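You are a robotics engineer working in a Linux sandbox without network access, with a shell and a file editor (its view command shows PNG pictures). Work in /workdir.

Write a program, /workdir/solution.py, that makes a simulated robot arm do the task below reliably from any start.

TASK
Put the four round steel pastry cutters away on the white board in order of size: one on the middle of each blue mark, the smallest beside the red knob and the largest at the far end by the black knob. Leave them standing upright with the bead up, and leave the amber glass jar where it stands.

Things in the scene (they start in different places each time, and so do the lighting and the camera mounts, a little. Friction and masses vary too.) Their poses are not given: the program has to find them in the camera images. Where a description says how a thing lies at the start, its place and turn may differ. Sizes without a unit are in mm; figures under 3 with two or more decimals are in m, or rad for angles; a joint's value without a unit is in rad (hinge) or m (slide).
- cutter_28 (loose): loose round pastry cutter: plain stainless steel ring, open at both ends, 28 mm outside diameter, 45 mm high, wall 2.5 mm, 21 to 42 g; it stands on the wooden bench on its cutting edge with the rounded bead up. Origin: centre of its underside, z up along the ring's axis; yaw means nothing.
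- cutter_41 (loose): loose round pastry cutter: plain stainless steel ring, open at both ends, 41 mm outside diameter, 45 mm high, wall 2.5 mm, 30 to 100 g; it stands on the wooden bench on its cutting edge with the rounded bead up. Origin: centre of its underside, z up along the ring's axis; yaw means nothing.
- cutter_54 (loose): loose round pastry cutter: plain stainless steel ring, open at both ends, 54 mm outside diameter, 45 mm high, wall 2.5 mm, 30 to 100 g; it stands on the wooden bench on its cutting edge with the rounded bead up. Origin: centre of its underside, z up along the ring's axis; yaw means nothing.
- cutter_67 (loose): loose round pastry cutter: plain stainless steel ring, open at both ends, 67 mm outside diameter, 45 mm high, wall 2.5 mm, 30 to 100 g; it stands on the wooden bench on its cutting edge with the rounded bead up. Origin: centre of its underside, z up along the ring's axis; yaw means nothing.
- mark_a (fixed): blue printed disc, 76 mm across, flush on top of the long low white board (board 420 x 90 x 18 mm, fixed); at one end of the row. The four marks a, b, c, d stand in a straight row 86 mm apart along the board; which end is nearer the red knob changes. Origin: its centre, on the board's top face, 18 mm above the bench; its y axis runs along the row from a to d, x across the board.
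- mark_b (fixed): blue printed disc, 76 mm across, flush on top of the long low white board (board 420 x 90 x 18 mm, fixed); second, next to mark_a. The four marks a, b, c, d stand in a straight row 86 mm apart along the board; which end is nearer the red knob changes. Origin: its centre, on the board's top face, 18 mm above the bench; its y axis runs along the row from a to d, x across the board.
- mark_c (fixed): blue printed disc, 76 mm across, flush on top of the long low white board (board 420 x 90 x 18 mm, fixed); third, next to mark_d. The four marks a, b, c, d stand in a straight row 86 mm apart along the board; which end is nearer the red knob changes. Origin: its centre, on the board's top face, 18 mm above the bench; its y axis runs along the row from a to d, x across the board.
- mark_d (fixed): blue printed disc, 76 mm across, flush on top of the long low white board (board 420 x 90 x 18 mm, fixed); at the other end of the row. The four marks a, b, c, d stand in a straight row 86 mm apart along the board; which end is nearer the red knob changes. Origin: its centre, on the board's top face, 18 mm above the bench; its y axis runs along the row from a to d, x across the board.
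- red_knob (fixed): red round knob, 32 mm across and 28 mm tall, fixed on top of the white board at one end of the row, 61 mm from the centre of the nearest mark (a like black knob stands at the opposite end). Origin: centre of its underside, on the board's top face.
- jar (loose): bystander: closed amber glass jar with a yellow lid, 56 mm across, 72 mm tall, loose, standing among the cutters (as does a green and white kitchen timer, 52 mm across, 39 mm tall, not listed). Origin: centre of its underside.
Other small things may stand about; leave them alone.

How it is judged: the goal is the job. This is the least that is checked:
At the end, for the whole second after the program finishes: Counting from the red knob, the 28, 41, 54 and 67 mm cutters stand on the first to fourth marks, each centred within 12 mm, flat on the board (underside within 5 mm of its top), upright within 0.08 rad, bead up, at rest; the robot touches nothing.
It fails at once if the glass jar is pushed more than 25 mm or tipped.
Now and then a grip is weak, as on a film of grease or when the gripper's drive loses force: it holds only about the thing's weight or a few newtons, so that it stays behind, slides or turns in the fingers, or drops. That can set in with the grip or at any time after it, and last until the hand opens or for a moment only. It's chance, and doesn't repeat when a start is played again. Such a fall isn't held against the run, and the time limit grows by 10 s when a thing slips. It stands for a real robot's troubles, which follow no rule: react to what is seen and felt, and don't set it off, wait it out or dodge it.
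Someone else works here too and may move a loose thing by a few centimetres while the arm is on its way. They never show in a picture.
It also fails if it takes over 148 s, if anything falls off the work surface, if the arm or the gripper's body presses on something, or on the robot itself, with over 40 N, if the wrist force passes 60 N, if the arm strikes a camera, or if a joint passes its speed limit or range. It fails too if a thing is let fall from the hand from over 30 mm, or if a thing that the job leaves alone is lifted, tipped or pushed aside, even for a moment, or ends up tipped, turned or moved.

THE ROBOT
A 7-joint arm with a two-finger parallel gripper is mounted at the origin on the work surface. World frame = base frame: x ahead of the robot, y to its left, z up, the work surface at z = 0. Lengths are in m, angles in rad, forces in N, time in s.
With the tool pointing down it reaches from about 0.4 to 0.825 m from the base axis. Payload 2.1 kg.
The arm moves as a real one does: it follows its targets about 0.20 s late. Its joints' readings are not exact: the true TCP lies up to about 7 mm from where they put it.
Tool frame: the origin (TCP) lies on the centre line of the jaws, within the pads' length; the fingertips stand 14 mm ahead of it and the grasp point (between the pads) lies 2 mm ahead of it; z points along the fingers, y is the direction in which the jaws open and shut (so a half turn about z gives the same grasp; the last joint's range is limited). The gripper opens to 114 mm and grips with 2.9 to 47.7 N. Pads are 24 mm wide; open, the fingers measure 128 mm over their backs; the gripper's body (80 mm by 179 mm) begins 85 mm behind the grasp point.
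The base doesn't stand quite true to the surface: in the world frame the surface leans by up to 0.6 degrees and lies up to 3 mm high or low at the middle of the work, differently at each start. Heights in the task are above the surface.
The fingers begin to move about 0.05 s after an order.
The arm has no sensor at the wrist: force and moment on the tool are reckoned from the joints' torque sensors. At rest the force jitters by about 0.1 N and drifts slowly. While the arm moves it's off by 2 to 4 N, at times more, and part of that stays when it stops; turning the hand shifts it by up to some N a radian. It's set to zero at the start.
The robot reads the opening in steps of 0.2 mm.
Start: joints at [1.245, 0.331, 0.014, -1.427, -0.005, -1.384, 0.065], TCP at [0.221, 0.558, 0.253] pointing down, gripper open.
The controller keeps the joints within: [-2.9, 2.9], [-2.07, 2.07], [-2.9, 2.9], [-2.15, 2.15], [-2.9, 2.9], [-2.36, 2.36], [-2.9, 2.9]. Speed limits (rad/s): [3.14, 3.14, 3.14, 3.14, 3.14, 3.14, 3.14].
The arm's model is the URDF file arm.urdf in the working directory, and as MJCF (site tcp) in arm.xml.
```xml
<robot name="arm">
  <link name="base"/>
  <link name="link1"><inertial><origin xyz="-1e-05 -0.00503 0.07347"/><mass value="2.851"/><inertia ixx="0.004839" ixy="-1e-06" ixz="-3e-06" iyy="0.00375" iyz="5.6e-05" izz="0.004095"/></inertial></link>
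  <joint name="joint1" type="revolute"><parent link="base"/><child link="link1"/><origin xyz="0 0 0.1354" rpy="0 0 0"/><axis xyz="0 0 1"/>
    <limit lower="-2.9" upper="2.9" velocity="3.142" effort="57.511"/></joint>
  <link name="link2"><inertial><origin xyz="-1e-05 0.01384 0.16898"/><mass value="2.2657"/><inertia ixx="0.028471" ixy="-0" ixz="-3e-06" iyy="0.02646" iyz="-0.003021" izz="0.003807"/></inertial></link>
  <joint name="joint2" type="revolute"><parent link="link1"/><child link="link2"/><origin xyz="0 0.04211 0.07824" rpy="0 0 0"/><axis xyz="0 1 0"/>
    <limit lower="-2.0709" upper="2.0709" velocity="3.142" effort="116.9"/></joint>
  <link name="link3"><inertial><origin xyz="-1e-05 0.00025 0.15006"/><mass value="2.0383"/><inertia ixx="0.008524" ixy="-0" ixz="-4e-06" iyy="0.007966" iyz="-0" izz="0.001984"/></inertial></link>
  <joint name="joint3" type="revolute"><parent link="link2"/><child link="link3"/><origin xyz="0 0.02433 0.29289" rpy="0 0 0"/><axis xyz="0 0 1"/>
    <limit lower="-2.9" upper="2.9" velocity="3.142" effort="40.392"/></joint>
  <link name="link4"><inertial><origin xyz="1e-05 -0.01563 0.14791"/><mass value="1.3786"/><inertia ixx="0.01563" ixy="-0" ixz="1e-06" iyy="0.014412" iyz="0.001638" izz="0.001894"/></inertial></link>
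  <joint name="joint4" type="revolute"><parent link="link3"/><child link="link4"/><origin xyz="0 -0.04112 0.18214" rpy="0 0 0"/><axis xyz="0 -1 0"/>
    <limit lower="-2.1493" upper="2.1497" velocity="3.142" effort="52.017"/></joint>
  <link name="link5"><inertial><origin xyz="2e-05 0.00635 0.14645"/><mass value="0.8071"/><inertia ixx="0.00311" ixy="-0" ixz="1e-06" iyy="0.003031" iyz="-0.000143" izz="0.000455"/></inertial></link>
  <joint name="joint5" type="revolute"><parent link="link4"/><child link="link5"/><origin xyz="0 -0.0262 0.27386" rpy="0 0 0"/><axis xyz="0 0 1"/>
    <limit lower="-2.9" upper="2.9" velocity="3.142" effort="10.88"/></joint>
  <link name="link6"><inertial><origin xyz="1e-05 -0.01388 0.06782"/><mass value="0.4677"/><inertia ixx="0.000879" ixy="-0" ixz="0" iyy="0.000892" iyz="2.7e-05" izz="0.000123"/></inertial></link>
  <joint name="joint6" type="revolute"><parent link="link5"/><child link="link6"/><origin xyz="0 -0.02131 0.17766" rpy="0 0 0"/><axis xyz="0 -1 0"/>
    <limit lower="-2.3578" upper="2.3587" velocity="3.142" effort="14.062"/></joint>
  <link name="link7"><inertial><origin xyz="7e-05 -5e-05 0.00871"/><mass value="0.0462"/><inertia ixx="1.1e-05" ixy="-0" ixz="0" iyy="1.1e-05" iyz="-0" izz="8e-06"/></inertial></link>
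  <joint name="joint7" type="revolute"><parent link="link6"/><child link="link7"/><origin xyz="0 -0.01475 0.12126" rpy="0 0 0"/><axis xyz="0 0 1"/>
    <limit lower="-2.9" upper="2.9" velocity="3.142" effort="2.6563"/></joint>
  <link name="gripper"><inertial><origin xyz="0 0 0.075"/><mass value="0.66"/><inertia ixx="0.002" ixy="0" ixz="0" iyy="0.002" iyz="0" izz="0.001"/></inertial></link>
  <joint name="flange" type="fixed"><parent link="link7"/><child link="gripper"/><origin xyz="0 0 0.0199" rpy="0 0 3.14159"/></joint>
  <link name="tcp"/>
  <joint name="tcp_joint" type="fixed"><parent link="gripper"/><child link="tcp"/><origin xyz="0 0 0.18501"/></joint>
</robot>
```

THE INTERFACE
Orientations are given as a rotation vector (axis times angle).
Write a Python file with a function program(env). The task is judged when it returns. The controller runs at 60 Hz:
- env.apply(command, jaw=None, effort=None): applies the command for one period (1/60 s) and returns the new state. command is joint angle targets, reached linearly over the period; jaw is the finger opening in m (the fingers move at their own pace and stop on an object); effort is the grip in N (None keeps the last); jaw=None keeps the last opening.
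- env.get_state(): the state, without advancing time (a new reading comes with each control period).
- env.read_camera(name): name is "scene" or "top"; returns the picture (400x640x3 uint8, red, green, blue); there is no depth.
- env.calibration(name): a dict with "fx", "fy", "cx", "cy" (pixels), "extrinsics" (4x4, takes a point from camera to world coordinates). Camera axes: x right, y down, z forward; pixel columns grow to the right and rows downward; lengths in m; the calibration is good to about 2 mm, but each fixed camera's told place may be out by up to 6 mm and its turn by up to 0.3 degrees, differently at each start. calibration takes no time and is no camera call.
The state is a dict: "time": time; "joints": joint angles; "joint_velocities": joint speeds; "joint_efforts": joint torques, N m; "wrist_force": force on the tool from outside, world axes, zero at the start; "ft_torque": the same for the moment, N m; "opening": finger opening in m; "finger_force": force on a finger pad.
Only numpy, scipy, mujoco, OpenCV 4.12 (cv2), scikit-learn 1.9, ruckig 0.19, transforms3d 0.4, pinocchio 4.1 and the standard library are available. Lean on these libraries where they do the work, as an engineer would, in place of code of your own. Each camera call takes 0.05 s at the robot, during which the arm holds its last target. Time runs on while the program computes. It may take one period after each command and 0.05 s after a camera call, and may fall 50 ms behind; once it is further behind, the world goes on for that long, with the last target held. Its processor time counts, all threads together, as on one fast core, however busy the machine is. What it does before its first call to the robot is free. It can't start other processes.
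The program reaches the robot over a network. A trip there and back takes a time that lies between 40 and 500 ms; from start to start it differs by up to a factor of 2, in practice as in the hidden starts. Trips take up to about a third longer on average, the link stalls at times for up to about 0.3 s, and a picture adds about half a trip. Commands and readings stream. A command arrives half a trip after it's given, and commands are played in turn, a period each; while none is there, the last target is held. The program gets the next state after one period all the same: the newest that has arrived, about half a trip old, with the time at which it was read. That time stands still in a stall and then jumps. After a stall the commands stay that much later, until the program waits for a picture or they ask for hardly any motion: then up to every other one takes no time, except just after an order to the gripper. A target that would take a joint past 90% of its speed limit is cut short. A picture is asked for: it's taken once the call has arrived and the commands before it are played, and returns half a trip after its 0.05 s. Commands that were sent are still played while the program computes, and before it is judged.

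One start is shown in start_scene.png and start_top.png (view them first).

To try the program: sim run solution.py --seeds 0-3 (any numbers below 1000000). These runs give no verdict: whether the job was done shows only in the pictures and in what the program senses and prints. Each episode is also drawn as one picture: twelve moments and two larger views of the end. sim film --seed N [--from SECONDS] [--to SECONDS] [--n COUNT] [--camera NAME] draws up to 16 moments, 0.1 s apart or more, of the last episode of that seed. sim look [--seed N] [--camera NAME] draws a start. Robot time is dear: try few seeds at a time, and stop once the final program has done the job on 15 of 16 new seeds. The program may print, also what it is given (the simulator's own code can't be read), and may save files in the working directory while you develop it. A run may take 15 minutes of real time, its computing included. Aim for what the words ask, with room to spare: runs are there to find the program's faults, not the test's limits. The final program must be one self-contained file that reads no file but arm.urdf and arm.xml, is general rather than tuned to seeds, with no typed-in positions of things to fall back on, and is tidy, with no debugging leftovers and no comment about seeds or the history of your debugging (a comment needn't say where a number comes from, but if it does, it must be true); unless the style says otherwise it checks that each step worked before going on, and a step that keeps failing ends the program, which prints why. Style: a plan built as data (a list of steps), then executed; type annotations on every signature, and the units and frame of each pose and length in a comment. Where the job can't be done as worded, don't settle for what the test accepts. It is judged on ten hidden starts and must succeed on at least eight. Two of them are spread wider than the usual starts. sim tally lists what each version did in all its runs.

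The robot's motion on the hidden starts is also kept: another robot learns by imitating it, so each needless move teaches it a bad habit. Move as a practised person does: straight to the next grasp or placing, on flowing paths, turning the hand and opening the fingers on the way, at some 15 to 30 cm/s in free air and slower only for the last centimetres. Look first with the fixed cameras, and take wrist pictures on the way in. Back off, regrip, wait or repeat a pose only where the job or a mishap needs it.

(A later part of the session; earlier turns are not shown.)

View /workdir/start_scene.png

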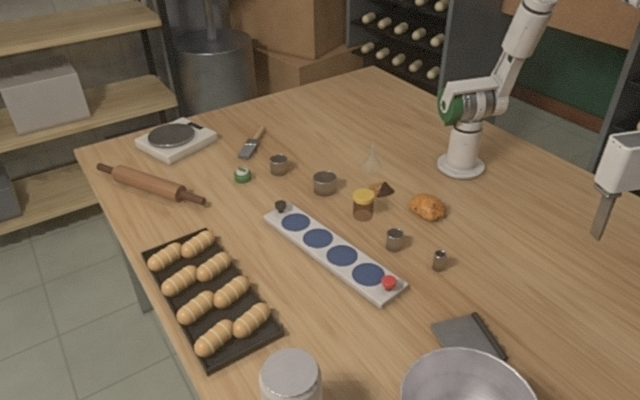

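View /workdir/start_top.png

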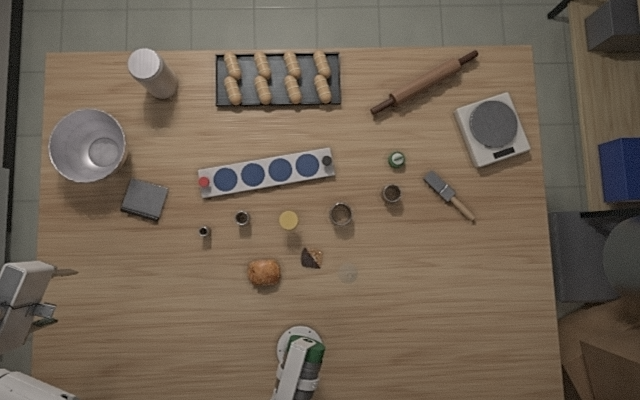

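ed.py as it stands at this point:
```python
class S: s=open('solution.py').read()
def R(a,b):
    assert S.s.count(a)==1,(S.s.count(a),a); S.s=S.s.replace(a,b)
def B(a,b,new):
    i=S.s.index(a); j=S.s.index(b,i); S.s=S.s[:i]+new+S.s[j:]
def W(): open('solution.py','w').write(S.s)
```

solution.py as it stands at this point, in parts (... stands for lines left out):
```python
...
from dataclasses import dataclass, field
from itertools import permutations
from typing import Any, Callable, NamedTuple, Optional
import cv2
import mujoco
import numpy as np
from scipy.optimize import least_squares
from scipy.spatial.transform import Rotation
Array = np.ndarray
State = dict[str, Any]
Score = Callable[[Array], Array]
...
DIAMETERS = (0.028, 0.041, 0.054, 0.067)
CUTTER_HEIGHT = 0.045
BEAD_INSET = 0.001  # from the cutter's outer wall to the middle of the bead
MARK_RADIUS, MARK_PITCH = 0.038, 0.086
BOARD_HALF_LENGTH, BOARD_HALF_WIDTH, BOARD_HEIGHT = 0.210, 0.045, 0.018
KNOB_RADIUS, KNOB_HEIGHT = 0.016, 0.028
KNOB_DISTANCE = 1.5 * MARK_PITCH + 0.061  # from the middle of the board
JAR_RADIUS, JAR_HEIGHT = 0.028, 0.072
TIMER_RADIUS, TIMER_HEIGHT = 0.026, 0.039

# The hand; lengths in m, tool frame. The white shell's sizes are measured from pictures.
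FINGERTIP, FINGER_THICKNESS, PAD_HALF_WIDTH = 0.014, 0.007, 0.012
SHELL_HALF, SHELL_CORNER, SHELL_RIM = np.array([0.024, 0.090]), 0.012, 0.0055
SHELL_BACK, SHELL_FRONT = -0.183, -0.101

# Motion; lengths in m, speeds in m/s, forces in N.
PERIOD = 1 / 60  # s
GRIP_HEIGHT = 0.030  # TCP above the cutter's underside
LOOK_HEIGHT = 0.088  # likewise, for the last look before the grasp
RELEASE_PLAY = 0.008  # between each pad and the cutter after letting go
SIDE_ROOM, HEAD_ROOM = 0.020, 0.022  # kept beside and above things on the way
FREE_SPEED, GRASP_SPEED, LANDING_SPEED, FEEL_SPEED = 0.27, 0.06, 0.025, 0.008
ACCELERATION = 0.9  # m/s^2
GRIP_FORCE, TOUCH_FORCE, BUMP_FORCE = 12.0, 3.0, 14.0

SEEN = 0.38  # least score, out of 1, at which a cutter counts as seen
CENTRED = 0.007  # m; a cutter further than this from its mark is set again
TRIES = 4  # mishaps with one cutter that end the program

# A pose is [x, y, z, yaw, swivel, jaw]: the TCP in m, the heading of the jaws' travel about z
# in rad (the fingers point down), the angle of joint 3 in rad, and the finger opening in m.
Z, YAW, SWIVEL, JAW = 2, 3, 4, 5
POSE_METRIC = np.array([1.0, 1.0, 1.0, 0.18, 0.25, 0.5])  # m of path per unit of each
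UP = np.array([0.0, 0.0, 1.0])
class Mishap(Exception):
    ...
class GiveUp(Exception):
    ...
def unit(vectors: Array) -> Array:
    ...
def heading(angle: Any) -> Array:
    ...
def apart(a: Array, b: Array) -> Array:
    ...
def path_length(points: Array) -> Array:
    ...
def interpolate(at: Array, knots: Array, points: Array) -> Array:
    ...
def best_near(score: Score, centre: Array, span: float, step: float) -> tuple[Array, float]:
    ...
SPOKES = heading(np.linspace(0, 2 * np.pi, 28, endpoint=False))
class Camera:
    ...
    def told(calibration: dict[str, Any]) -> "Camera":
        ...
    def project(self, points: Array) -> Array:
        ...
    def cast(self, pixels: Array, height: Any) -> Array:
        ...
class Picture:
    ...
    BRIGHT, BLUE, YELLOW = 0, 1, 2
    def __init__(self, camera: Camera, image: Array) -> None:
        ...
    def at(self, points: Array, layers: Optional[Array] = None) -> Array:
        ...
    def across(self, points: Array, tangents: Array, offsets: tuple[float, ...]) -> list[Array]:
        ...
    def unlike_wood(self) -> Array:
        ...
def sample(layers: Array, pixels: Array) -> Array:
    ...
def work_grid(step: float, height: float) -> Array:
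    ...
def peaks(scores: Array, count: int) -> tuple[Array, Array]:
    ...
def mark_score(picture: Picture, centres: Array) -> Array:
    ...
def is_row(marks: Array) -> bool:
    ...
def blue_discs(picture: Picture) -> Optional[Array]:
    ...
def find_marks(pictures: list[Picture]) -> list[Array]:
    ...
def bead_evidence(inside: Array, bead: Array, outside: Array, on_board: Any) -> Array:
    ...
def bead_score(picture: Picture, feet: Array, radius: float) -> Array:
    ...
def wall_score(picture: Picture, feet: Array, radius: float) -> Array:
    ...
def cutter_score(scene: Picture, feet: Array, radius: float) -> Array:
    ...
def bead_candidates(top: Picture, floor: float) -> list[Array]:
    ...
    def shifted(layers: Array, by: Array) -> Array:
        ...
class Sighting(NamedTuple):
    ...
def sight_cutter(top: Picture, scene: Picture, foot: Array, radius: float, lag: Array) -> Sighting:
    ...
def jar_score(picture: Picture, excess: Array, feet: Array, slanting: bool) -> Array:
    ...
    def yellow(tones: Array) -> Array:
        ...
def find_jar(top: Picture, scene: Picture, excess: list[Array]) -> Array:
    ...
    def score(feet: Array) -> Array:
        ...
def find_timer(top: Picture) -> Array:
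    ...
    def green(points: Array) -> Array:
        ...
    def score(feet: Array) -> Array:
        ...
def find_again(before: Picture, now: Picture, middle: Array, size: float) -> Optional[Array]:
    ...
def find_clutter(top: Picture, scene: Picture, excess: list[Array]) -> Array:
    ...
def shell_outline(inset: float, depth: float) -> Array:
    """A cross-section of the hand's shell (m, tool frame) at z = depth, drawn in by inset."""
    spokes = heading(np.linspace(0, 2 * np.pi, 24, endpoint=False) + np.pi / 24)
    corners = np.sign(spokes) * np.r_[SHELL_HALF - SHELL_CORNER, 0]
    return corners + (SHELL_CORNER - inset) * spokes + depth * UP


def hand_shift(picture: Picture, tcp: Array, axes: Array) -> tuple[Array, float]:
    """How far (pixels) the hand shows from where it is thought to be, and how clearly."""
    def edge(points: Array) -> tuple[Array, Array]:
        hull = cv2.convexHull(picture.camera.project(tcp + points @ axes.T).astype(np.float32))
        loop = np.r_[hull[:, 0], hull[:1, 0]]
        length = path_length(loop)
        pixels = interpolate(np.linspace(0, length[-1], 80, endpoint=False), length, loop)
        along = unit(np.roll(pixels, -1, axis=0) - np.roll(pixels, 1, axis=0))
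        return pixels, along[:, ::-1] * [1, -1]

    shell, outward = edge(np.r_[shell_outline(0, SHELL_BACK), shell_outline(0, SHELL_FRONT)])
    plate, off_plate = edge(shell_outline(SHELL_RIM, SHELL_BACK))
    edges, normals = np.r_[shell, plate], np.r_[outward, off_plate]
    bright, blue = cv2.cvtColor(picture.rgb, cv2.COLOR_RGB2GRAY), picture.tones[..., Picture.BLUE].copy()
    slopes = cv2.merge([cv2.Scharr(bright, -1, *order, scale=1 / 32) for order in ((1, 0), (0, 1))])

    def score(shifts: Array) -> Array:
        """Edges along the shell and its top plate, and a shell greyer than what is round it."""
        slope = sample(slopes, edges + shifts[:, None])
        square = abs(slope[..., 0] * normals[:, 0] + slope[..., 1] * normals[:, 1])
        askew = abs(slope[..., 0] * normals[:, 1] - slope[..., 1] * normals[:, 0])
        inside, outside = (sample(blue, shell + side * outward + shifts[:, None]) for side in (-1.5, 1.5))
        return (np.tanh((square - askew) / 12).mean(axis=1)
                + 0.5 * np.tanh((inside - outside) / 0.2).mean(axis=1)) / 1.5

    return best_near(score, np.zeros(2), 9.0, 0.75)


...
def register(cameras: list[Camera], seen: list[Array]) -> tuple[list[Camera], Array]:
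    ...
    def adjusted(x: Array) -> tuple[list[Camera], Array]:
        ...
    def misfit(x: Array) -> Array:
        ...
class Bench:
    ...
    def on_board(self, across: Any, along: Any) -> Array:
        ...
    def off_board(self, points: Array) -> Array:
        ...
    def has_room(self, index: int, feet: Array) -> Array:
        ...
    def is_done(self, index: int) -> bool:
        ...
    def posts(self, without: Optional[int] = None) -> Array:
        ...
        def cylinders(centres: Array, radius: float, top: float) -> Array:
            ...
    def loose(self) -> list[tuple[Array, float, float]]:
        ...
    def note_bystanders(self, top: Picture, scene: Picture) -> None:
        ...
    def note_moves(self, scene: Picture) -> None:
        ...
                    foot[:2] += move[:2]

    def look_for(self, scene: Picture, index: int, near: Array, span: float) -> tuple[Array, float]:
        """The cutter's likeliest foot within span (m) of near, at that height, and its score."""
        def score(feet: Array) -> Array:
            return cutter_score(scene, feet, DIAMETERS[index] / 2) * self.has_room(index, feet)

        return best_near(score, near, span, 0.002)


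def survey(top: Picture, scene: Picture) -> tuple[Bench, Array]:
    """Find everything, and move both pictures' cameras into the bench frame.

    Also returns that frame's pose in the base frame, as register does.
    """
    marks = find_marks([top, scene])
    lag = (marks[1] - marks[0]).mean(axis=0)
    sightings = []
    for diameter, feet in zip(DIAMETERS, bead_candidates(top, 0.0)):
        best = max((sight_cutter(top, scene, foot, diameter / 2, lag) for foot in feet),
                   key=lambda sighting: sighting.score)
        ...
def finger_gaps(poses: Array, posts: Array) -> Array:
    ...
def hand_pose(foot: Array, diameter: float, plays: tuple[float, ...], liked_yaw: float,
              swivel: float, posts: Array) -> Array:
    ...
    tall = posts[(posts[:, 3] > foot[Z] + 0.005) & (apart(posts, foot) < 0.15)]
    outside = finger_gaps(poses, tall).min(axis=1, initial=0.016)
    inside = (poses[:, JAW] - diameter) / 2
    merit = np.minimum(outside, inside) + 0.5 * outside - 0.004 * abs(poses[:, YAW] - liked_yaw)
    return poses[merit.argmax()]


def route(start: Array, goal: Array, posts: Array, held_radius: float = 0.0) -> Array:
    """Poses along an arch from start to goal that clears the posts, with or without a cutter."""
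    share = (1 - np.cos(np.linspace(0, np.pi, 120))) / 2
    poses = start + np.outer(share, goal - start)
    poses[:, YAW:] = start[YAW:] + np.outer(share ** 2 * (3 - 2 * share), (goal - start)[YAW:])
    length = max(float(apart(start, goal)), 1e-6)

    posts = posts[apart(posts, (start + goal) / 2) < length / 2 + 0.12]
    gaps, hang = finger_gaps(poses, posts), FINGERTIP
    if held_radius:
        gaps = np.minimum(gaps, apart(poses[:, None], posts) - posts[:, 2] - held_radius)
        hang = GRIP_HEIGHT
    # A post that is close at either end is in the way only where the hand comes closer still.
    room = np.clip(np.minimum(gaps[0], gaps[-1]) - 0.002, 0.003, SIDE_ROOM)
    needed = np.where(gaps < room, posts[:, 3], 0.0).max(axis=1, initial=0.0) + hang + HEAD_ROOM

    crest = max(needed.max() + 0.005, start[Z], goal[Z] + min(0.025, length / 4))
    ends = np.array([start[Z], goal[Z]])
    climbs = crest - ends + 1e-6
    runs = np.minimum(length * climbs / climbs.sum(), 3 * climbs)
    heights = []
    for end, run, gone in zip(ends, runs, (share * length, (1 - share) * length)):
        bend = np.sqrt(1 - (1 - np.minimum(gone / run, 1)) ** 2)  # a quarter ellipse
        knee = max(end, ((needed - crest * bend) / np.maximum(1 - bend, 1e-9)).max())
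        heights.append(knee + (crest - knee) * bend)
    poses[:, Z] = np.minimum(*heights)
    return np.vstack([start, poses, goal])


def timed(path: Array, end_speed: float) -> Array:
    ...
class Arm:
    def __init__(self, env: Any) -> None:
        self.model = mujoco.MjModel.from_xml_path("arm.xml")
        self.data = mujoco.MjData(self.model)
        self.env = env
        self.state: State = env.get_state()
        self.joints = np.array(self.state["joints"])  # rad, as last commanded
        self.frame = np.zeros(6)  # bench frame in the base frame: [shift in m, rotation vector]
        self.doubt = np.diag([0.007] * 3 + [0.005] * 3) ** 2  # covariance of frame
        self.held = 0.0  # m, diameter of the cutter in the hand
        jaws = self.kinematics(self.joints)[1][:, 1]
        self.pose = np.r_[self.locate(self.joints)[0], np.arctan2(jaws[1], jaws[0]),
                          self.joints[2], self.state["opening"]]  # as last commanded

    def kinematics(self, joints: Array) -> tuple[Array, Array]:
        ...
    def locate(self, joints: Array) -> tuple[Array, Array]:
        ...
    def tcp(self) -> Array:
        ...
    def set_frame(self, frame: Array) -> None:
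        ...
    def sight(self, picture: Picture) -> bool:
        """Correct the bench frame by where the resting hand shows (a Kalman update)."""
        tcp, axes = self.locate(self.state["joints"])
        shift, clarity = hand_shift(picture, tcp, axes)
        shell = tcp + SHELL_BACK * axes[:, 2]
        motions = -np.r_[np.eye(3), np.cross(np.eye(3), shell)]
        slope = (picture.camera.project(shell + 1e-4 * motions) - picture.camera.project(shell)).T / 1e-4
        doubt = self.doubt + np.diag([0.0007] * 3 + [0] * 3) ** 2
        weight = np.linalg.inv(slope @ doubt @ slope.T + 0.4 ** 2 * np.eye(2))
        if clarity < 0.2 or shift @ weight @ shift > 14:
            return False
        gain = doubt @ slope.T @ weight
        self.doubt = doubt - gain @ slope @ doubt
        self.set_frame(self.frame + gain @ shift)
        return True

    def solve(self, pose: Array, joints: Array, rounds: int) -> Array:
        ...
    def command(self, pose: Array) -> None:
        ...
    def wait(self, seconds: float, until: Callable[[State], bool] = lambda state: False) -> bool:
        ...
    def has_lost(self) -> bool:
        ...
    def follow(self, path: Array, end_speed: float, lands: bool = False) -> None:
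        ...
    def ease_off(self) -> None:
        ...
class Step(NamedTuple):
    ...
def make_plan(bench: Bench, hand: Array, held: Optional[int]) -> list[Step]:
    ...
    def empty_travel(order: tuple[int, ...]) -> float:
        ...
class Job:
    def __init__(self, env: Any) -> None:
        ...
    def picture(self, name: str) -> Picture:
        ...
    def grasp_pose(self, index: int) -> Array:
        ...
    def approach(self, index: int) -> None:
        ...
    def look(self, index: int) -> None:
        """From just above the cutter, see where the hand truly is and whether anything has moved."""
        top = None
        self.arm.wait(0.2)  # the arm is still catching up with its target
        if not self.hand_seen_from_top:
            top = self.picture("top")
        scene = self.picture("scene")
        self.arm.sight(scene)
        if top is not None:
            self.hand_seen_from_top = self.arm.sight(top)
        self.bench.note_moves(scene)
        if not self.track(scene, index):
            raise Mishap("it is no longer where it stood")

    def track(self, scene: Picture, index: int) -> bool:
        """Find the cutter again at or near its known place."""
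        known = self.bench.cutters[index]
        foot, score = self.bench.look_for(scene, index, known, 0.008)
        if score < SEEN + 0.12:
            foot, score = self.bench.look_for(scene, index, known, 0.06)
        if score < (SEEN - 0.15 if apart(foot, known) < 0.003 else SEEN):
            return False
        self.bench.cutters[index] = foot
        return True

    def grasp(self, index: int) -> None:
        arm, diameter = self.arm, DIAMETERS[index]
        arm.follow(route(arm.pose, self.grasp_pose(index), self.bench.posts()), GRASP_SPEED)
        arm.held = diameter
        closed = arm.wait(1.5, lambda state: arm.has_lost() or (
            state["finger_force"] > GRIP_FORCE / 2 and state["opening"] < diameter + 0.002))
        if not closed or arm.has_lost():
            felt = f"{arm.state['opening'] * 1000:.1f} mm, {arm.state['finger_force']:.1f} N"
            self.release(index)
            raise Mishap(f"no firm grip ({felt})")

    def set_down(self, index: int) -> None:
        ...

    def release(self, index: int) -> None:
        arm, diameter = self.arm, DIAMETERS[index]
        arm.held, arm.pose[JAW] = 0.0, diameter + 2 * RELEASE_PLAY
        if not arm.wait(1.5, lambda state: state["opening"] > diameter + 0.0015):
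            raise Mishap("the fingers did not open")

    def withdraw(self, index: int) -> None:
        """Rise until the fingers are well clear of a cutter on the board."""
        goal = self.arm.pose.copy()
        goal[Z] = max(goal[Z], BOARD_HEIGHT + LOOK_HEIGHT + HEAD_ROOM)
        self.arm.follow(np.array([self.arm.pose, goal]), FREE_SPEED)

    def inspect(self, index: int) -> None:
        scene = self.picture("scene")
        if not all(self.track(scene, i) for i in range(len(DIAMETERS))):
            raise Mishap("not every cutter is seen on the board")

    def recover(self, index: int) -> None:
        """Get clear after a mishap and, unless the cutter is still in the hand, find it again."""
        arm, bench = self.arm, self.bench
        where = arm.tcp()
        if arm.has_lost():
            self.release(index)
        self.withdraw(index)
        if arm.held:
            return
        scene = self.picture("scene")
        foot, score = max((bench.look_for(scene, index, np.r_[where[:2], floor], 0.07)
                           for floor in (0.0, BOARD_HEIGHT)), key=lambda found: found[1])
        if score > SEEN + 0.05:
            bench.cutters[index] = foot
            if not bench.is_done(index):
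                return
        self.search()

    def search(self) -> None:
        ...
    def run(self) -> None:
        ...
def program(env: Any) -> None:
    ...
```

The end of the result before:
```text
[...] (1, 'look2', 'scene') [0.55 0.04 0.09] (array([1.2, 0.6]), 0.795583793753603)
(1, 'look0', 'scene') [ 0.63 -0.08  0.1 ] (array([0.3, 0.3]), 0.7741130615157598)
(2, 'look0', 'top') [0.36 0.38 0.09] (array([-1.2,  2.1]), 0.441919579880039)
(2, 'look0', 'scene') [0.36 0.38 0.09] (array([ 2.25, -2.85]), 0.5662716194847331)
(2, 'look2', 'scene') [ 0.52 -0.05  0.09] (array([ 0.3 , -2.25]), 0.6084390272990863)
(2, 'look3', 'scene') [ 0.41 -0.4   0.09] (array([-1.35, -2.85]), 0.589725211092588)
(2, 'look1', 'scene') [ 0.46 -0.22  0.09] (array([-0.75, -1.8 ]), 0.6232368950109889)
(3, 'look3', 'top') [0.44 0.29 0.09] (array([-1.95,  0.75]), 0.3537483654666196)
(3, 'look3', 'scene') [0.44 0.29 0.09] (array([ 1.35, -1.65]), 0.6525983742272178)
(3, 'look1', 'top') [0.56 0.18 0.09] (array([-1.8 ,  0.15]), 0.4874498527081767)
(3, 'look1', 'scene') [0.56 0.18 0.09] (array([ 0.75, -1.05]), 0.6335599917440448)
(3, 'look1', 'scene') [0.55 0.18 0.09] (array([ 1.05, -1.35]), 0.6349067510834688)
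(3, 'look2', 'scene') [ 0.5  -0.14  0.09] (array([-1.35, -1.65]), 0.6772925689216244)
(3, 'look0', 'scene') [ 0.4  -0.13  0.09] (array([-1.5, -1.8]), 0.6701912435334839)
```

```bash
cd /workdir; cat > p4.py <<'E'
from ed import *
R("np.array([0.024, 0.090]), 0.012, 0.0055","np.array([0.0245, 0.090]), 0.012, 0.006")
R('''def hand_shift(picture: Picture, tcp: Array, axes: Array) -> tuple[Array, float]:
    """How far (pixels) the hand shows from where it is thought to be, and how clearly."""''','''def hand_shift(picture: Picture, tcp: Array, axes: Array, weight: Array) -> tuple[Array, float]:
    """How far (pixels) the hand shows from where it is thought to be, and how clearly.

    weight is the inverse covariance of the shift to be expected.
    """''')
R('''        return (np.tanh((square - askew) / 12).mean(axis=1)
                + 0.5 * np.tanh((inside - outside) / 0.2).mean(axis=1)) / 1.5
''','''        return (np.tanh((square - askew) / 12).mean(axis=1) * 2 / 3
                + np.tanh((inside - outside) / 0.2).mean(axis=1) / 3
                - 0.01 * (shifts @ weight * shifts).sum(axis=1))
''')
R("        shift, clarity = hand_shift(picture, tcp, axes)\n","")
R("        if clarity < 0.2 or shift @ weight @ shift > 14:","        shift, clarity = hand_shift(picture, tcp, axes, weight)\n        if clarity < 0.22:")
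R("[0.0007] * 3 + [0] * 3","[0.0012, 0.0012, 0.0008, 0, 0, 0]")
R("[0.007] * 3 + [0.005] * 3","[0.006, 0.006, 0.005, 0.004, 0.004, 0.008]")
B("        self.bench.note_moves(scene)","    def grasp(",'''        self.bench.note_moves(scene)
        for other, foot in enumerate(self.bench.cutters):
            if foot[Z] > 0:
                self.bench.find(scene, other, 0.012, PLAIN)
        # Failing a plain sight nearby it may have been moved, or else be partly hidden.
        if not any(self.bench.find(scene, index, span, least)
                   for span, least in ((0.008, PLAIN), (0.06, SEEN), (0.002, GLIMPSED))):
            raise Mishap("it is no longer where it stood")

''')
R('''        return best_near(score, near, span, 0.002)
''','''        return best_near(score, near, span, 0.002)

    def find(self, scene: Picture, index: int, span: float, least: float) -> bool:
        """Update the cutter's foot if it is seen, with at least that score, within span (m)."""
        foot, score = self.look_for(scene, index, self.cutters[index], span)
        if score >= least:
            self.cutters[index] = foot
        return score >= least
''')
R("SEEN = 0.38  # least score, out of 1, at which a cutter counts as seen","PLAIN, SEEN, GLIMPSED = 0.45, 0.38, 0.25  # how well a cutter shows, as a score out of 1")
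B("    def withdraw(","    def recover(",'''    def withdraw(self, index: int) -> None:
        """Rise clear and draw back towards the base, so that the scene camera sees the board."""
        goal = self.arm.pose.copy()
        goal[:3] += 0.09 * UP - 0.10 * unit(self.bench.marks.mean(axis=0) * [1, 1, 0])
        self.arm.follow(route(self.arm.pose, goal, self.bench.posts(), descent=0.0), FREE_SPEED)

    def inspect(self, index: int) -> None:
        """See where each cutter stands; one that is off its mark goes into the next plan."""
        self.arm.wait(LAG)
        scene = self.picture("scene")
        if not all([self.bench.find(scene, i, 0.014, SEEN)
                    for i, foot in enumerate(self.bench.cutters) if foot[Z] > 0]):
            self.search()

''')
R("def route(start: Array, goal: Array, posts: Array, held_radius: float = 0.0) -> Array:","def route(start: Array, goal: Array, posts: Array, held_radius: float = 0.0,\n          descent: float = 0.025) -> Array:")
R("goal[Z] + min(0.025,","goal[Z] + min(descent,")
R("        self.arm.wait(0.2)  # the arm is still catching up with its target\n","        self.arm.wait(LAG)\n")
R("PERIOD = 1 / 60  # s\n","PERIOD = 1 / 60  # s\nLAG = 0.2  # s by which the arm trails its target\n")
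R('''        self.withdraw(index)
        if arm.held:''','''        clear = arm.pose.copy()
        clear[Z] = max(clear[Z], BOARD_HEIGHT + LOOK_HEIGHT)
        arm.follow(np.array([arm.pose, clear]), FREE_SPEED)
        if arm.held:''')
R('''            if not bench.is_done(index):
                return
        self.search()''','''        else:
            self.search()''')
R("CENTRED = 0.007","CENTRED = 0.008")
W()
E
python3 p4.py; sed -i "s/f,k=f1(self,sc,i,near,span); out.append(\(.*\)); return/f,k=f1(self,sc,i,near,span); (r.tag[:4]!='look' or r.tag[4]==str(i)) and out.append(\1); return/" rec.py; cat solution.py rec.py > dev.py; sim run dev.py --seeds 6-11
```

```text
seed 6: ran (30.53 s, 0.32 s of it while the program computed)
  peaks (forces smoothed over 0.04 s; joint_speed as a share of its limit): {'wrist_N': 10.57, 'joint_speed': 0.26}
  printed:
    Done: the cutters are seen [0.6 5.1 4.  4.8] mm from the middles of their marks.
    r4 
    approach1@0.5 look1@3.4 [True [ 0.5 -0.4 -0.1]] [True [0.5 1.8 0.9]] <1 0.71 [-0.4  0. ]> grasp1@4.2 yaw-0.68 set_down1@5.4 dz0.2 release1@8.2 
    approach0@8.4 look0@10.2 [True [ 1.6 -0.7  1.9]] <0 0.72 [0.4 0.8]> grasp0@10.7 yaw-0.42 set_down0@12.0 dz-0.5 release0@14.5 
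    approach3@14.8 look3@16.4 [True [ 0.8 -0.3 -0.4]] <3 0.57 [0. 0.]> grasp3@16.9 yaw-0.57 set_down3@18.3 dz-0.6 release3@21.4 
    approach2@21.8 look2@23.2 [True [-0.3  0.4 -0.1]] <2 0.62 [ 0.  -0.8]> grasp2@23.8 yaw-0.59 set_down2@25.0 dz0.1 release2@27.2 withdraw2@27.5 inspect2@28.6 <0 0.63 [0. 0.]> <1 0.63 [0. 0.]> <2 0.51 [0.4 4. ]> <3 0.60 [-0.8 -0.4]>
seed 7: ran (37.78 s, 0.65 s of it while the program computed)
  peaks (forces smoothed over 0.04 s; joint_speed as a share of its limit): {'wrist_N': 12.71, 'joint_speed': 0.32}
  printed:
    13.1 s: set_down, 41 mm cutter: it slipped from the fingers
    Done: the cutters are seen [3.4 0.8 3.  2. ] mm from the middles of their marks.
    r7 
    approach0@0.5 look0@3.1 [True [-4.7  4.5  0.7]] [True [-1.1 -0.2 -0.5]] <0 0.55 [ 0.4 -0.4]> grasp0@3.8 yaw-0.75 set_down0@5.0 dz-0.8 release0@8.8 
    approach1@9.0 look1@10.5 [True [ 2.2 -1.3  3.6]] <1 0.56 [-0.8 -0.4]> grasp1@11.0 yaw-0.43 set_down1@12.2 recover1@13.1 release1@13.1 <1 0.65 [-15.2 -30. ]> <1 0.04 [30.8 68.4]> 
    approach1@13.8 look1@14.7 [True [ 0.5 -0.2  0.1]] <1 0.61 [1.6 0. ]> grasp1@15.2 yaw-0.43 set_down1@16.4 dz0.5 release1@19.1 
    approach2@19.4 look2@21.0 [True [ 0.5 -0.7  0.4]] <2 0.50 [-0.8 -0.4]> grasp2@21.5 yaw-0.50 set_down2@22.7 dz1.0 release2@25.5 
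    approach3@25.7 look3@27.1 [True [ 0.1  0.5 -0.3]] <3 0.54 [-0.4 -0.4]> grasp3@27.5 yaw-0.62 set_down3@28.8 dz1.4 release3@31.0 withdraw3@31.3 inspect3@32.4 <0 0.54 [ 0.  -0.8]> <1 0.46 [-0.8  1.2]> <2 0.33 [-1.6  2. ]> <3 0.37 [-1.6  1.6]> search@32.9
seed 8: ran (32.76 s, 0.35 s of it while the program computed)
  peaks (forces smoothed over 0.04 s; joint_speed as a share of its limit): {'wrist_N': 11.47, 'joint_speed': 0.23}; upsets: ['cutter_28 was moved 16 mm at 9.9 s']
  printed:
    Done: the cutters are seen [1.1 0.  2.  1.4] mm from the middles of their marks.
    r5 
    approach2@0.6 look2@3.1 [True [-1.9  2.   0.2]] [True [0.9 0.6 0.7]] <2 0.74 [0. 0.]> grasp2@3.9 yaw-0.79 set_down2@5.2 dz-0.4 release2@7.8 
    approach1@8.1 look1@10.0 [True [-0.5 -0.3  0.9]] <1 0.79 [-0.4  0.4]> grasp1@10.5 yaw-1.05 set_down1@11.7 dz0.1 release1@15.1 
    approach3@15.3 look3@17.2 [True [ 0.5 -0.6  0.2]] <3 0.73 [ 0.4 -0.4]> grasp3@17.7 yaw-0.61 set_down3@19.0 dz-0.1 release3@21.7 
    approach0@21.9 look0@23.7 [True [ 0.5 -0.3  0.6]] <0 0.80 [-1.6  0. ]> grasp0@24.2 yaw-0.42 set_down0@25.5 dz-0.1 release0@29.4 withdraw0@29.6 inspect0@30.8 <0 0.67 [-0.8  0.8]> <1 0.64 [0. 0.]> <2 0.62 [-0.4  0. ]> <3 0.63 [-0.4 -0.4]>
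seed 9: ran (33.26 s, 0.38 s of it while the program computed)
  peaks (forces smoothed over 0.04 s; joint_speed as a share of its limit): {'wrist_N': 10.79, 'joint_speed': 0.3}; upsets: ['cutter_28 was moved 22 mm at 2.8 s']
  printed:
    Done: the cutters are seen [4.1 0.8 4.1 3.6] mm from the middles of their marks.
    r6 
    approach0@0.6 look0@3.1 [True [-4.2  4.7  0.1]] [True [3.5 2.6 2.4]] <0 0.09 [-8.8 -1.2]> <0 0.51 [-18.4 -10.4]> grasp0@4.0 yaw-0.76 set_down0@5.4 dz0.7 release0@8.6 
    approach1@8.9 look1@10.6 [True [-1.4 -0.7  0.9]] <1 0.53 [-0.8  0. ]> grasp1@11.2 yaw-0.39 set_down1@12.5 dz-0.9 release1@15.8 
    approach3@16.1 look3@18.0 [True [ 0.2 -0.1  0. ]] <3 0.55 [-1.6 -0.4]> grasp3@18.5 yaw-0.48 set_down3@19.8 dz-1.1 release3@23.4 
    approach2@23.7 look2@25.4 [True [ 0.1  0.1 -0.2]] <2 0.59 [-1.6 -0.8]> grasp2@26.0 yaw-0.63 set_down2@27.3 dz0.1 release2@29.8 withdraw2@30.1 inspect2@31.2 <0 0.68 [0.8 0. ]> <1 0.57 [0.4 0. ]> <2 0.54 [-0.8  4. ]> <3 0.54 [0. 0.]>
seed 10: ran (33.17 s, 0.39 s of it while the program computed)
  peaks (forces smoothed over 0.04 s; joint_speed as a share of its limit): {'wrist_N': 11.62, 'joint_speed': 0.39}
  printed:
    Done: the cutters are seen [3.2 3.3 1.3 2.4] mm from the middles of their marks.
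    r8 
    approach1@0.6 look1@3.0 [True [-4.9  5.8  0.2]] [True [ 1.4 -0.4  0.2]] <1 0.67 [0.4 0.8]> grasp1@3.9 yaw-0.87 set_down1@5.1 dz0.3 release1@8.1 
    approach2@8.4 look2@10.1 [True [-0.6  0.4 -0.7]] <2 0.59 [0. 0.]> grasp2@10.6 yaw-0.60 set_down2@11.8 dz0.6 release2@14.8 
    approach0@15.1 look0@16.5 [True [-0.5  0.   0.4]] <0 0.59 [-0.8  0. ]> grasp0@17.1 yaw-1.18 set_down0@18.3 dz0.2 release0@20.9 
    approach3@21.1 look3@23.6 [True [ 0.7 -0.5  1.7]] <3 0.57 [-0.8 -0.8]> grasp3@24.1 yaw-0.51 set_down3@25.3 dz-0.5 release3@29.8 withdraw3@30.1 inspect3@31.2 <0 0.58 [0. 0.]> <1 0.58 [-0.4  0. ]> <2 0.41 [0.4 0. ]> <3 0.57 [0.  2.4]>
seed 11: ran (34.7 s, 0.39 s of it while the program computed)
  peaks (forces smoothed over 0.04 s; joint_speed as a share of its limit): {'wrist_N': 10.54, 'joint_speed': 0.26}
  printed:
    Done: the cutters are seen [3.4 2.8 3.8 1.3] mm from the middles of their marks.
    r9 
    approach2@0.6 look2@2.9 [True [-5.1  1.   3.8]] [True [0.1 0.5 0.3]] <2 0.76 [ 0.  -0.4]> grasp2@3.8 yaw-0.81 set_down2@5.0 dz0.6 release2@8.0 
    approach1@8.2 look1@10.8 [True [ 5.3 -0.7  2.9]] <1 0.63 [0.4 0.8]> grasp1@11.4 yaw-0.41 set_down1@12.6 dz-0.5 release1@16.7 
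    approach3@17.0 look3@18.8 [True [-0.5  0.2  0.2]] <3 0.73 [-0.4 -0.4]> grasp3@19.4 yaw-0.54 set_down3@20.6 dz0.8 release3@23.0 
    approach0@23.3 look0@25.1 [True [ 0.2 -0.2  0.2]] <0 0.78 [0.4 0.4]> grasp0@25.6 yaw-0.42 set_down0@26.8 dz-6.9 release0@31.3 withdraw0@31.6 inspect0@32.7 <0 0.67 [-3.2  1.2]> <1 0.65 [0. 0.]> <2 0.67 [0. 0.]> <3 0.65 [ 0.  -0.4]>
seed 6 drawn, picture: /workdir/pics/film_23_6.png
seed 7 drawn, picture: /workdir/pics/film_23_7.png
seed 8 drawn, picture: /workdir/pics/film_23_8.png
seed 9 drawn, picture: /workdir/pics/film_23_9.png
seed 10 drawn, picture: /workdir/pics/film_23_10.png
seed 11 drawn, picture: /workdir/pics/film_23_11.png
6 run
```

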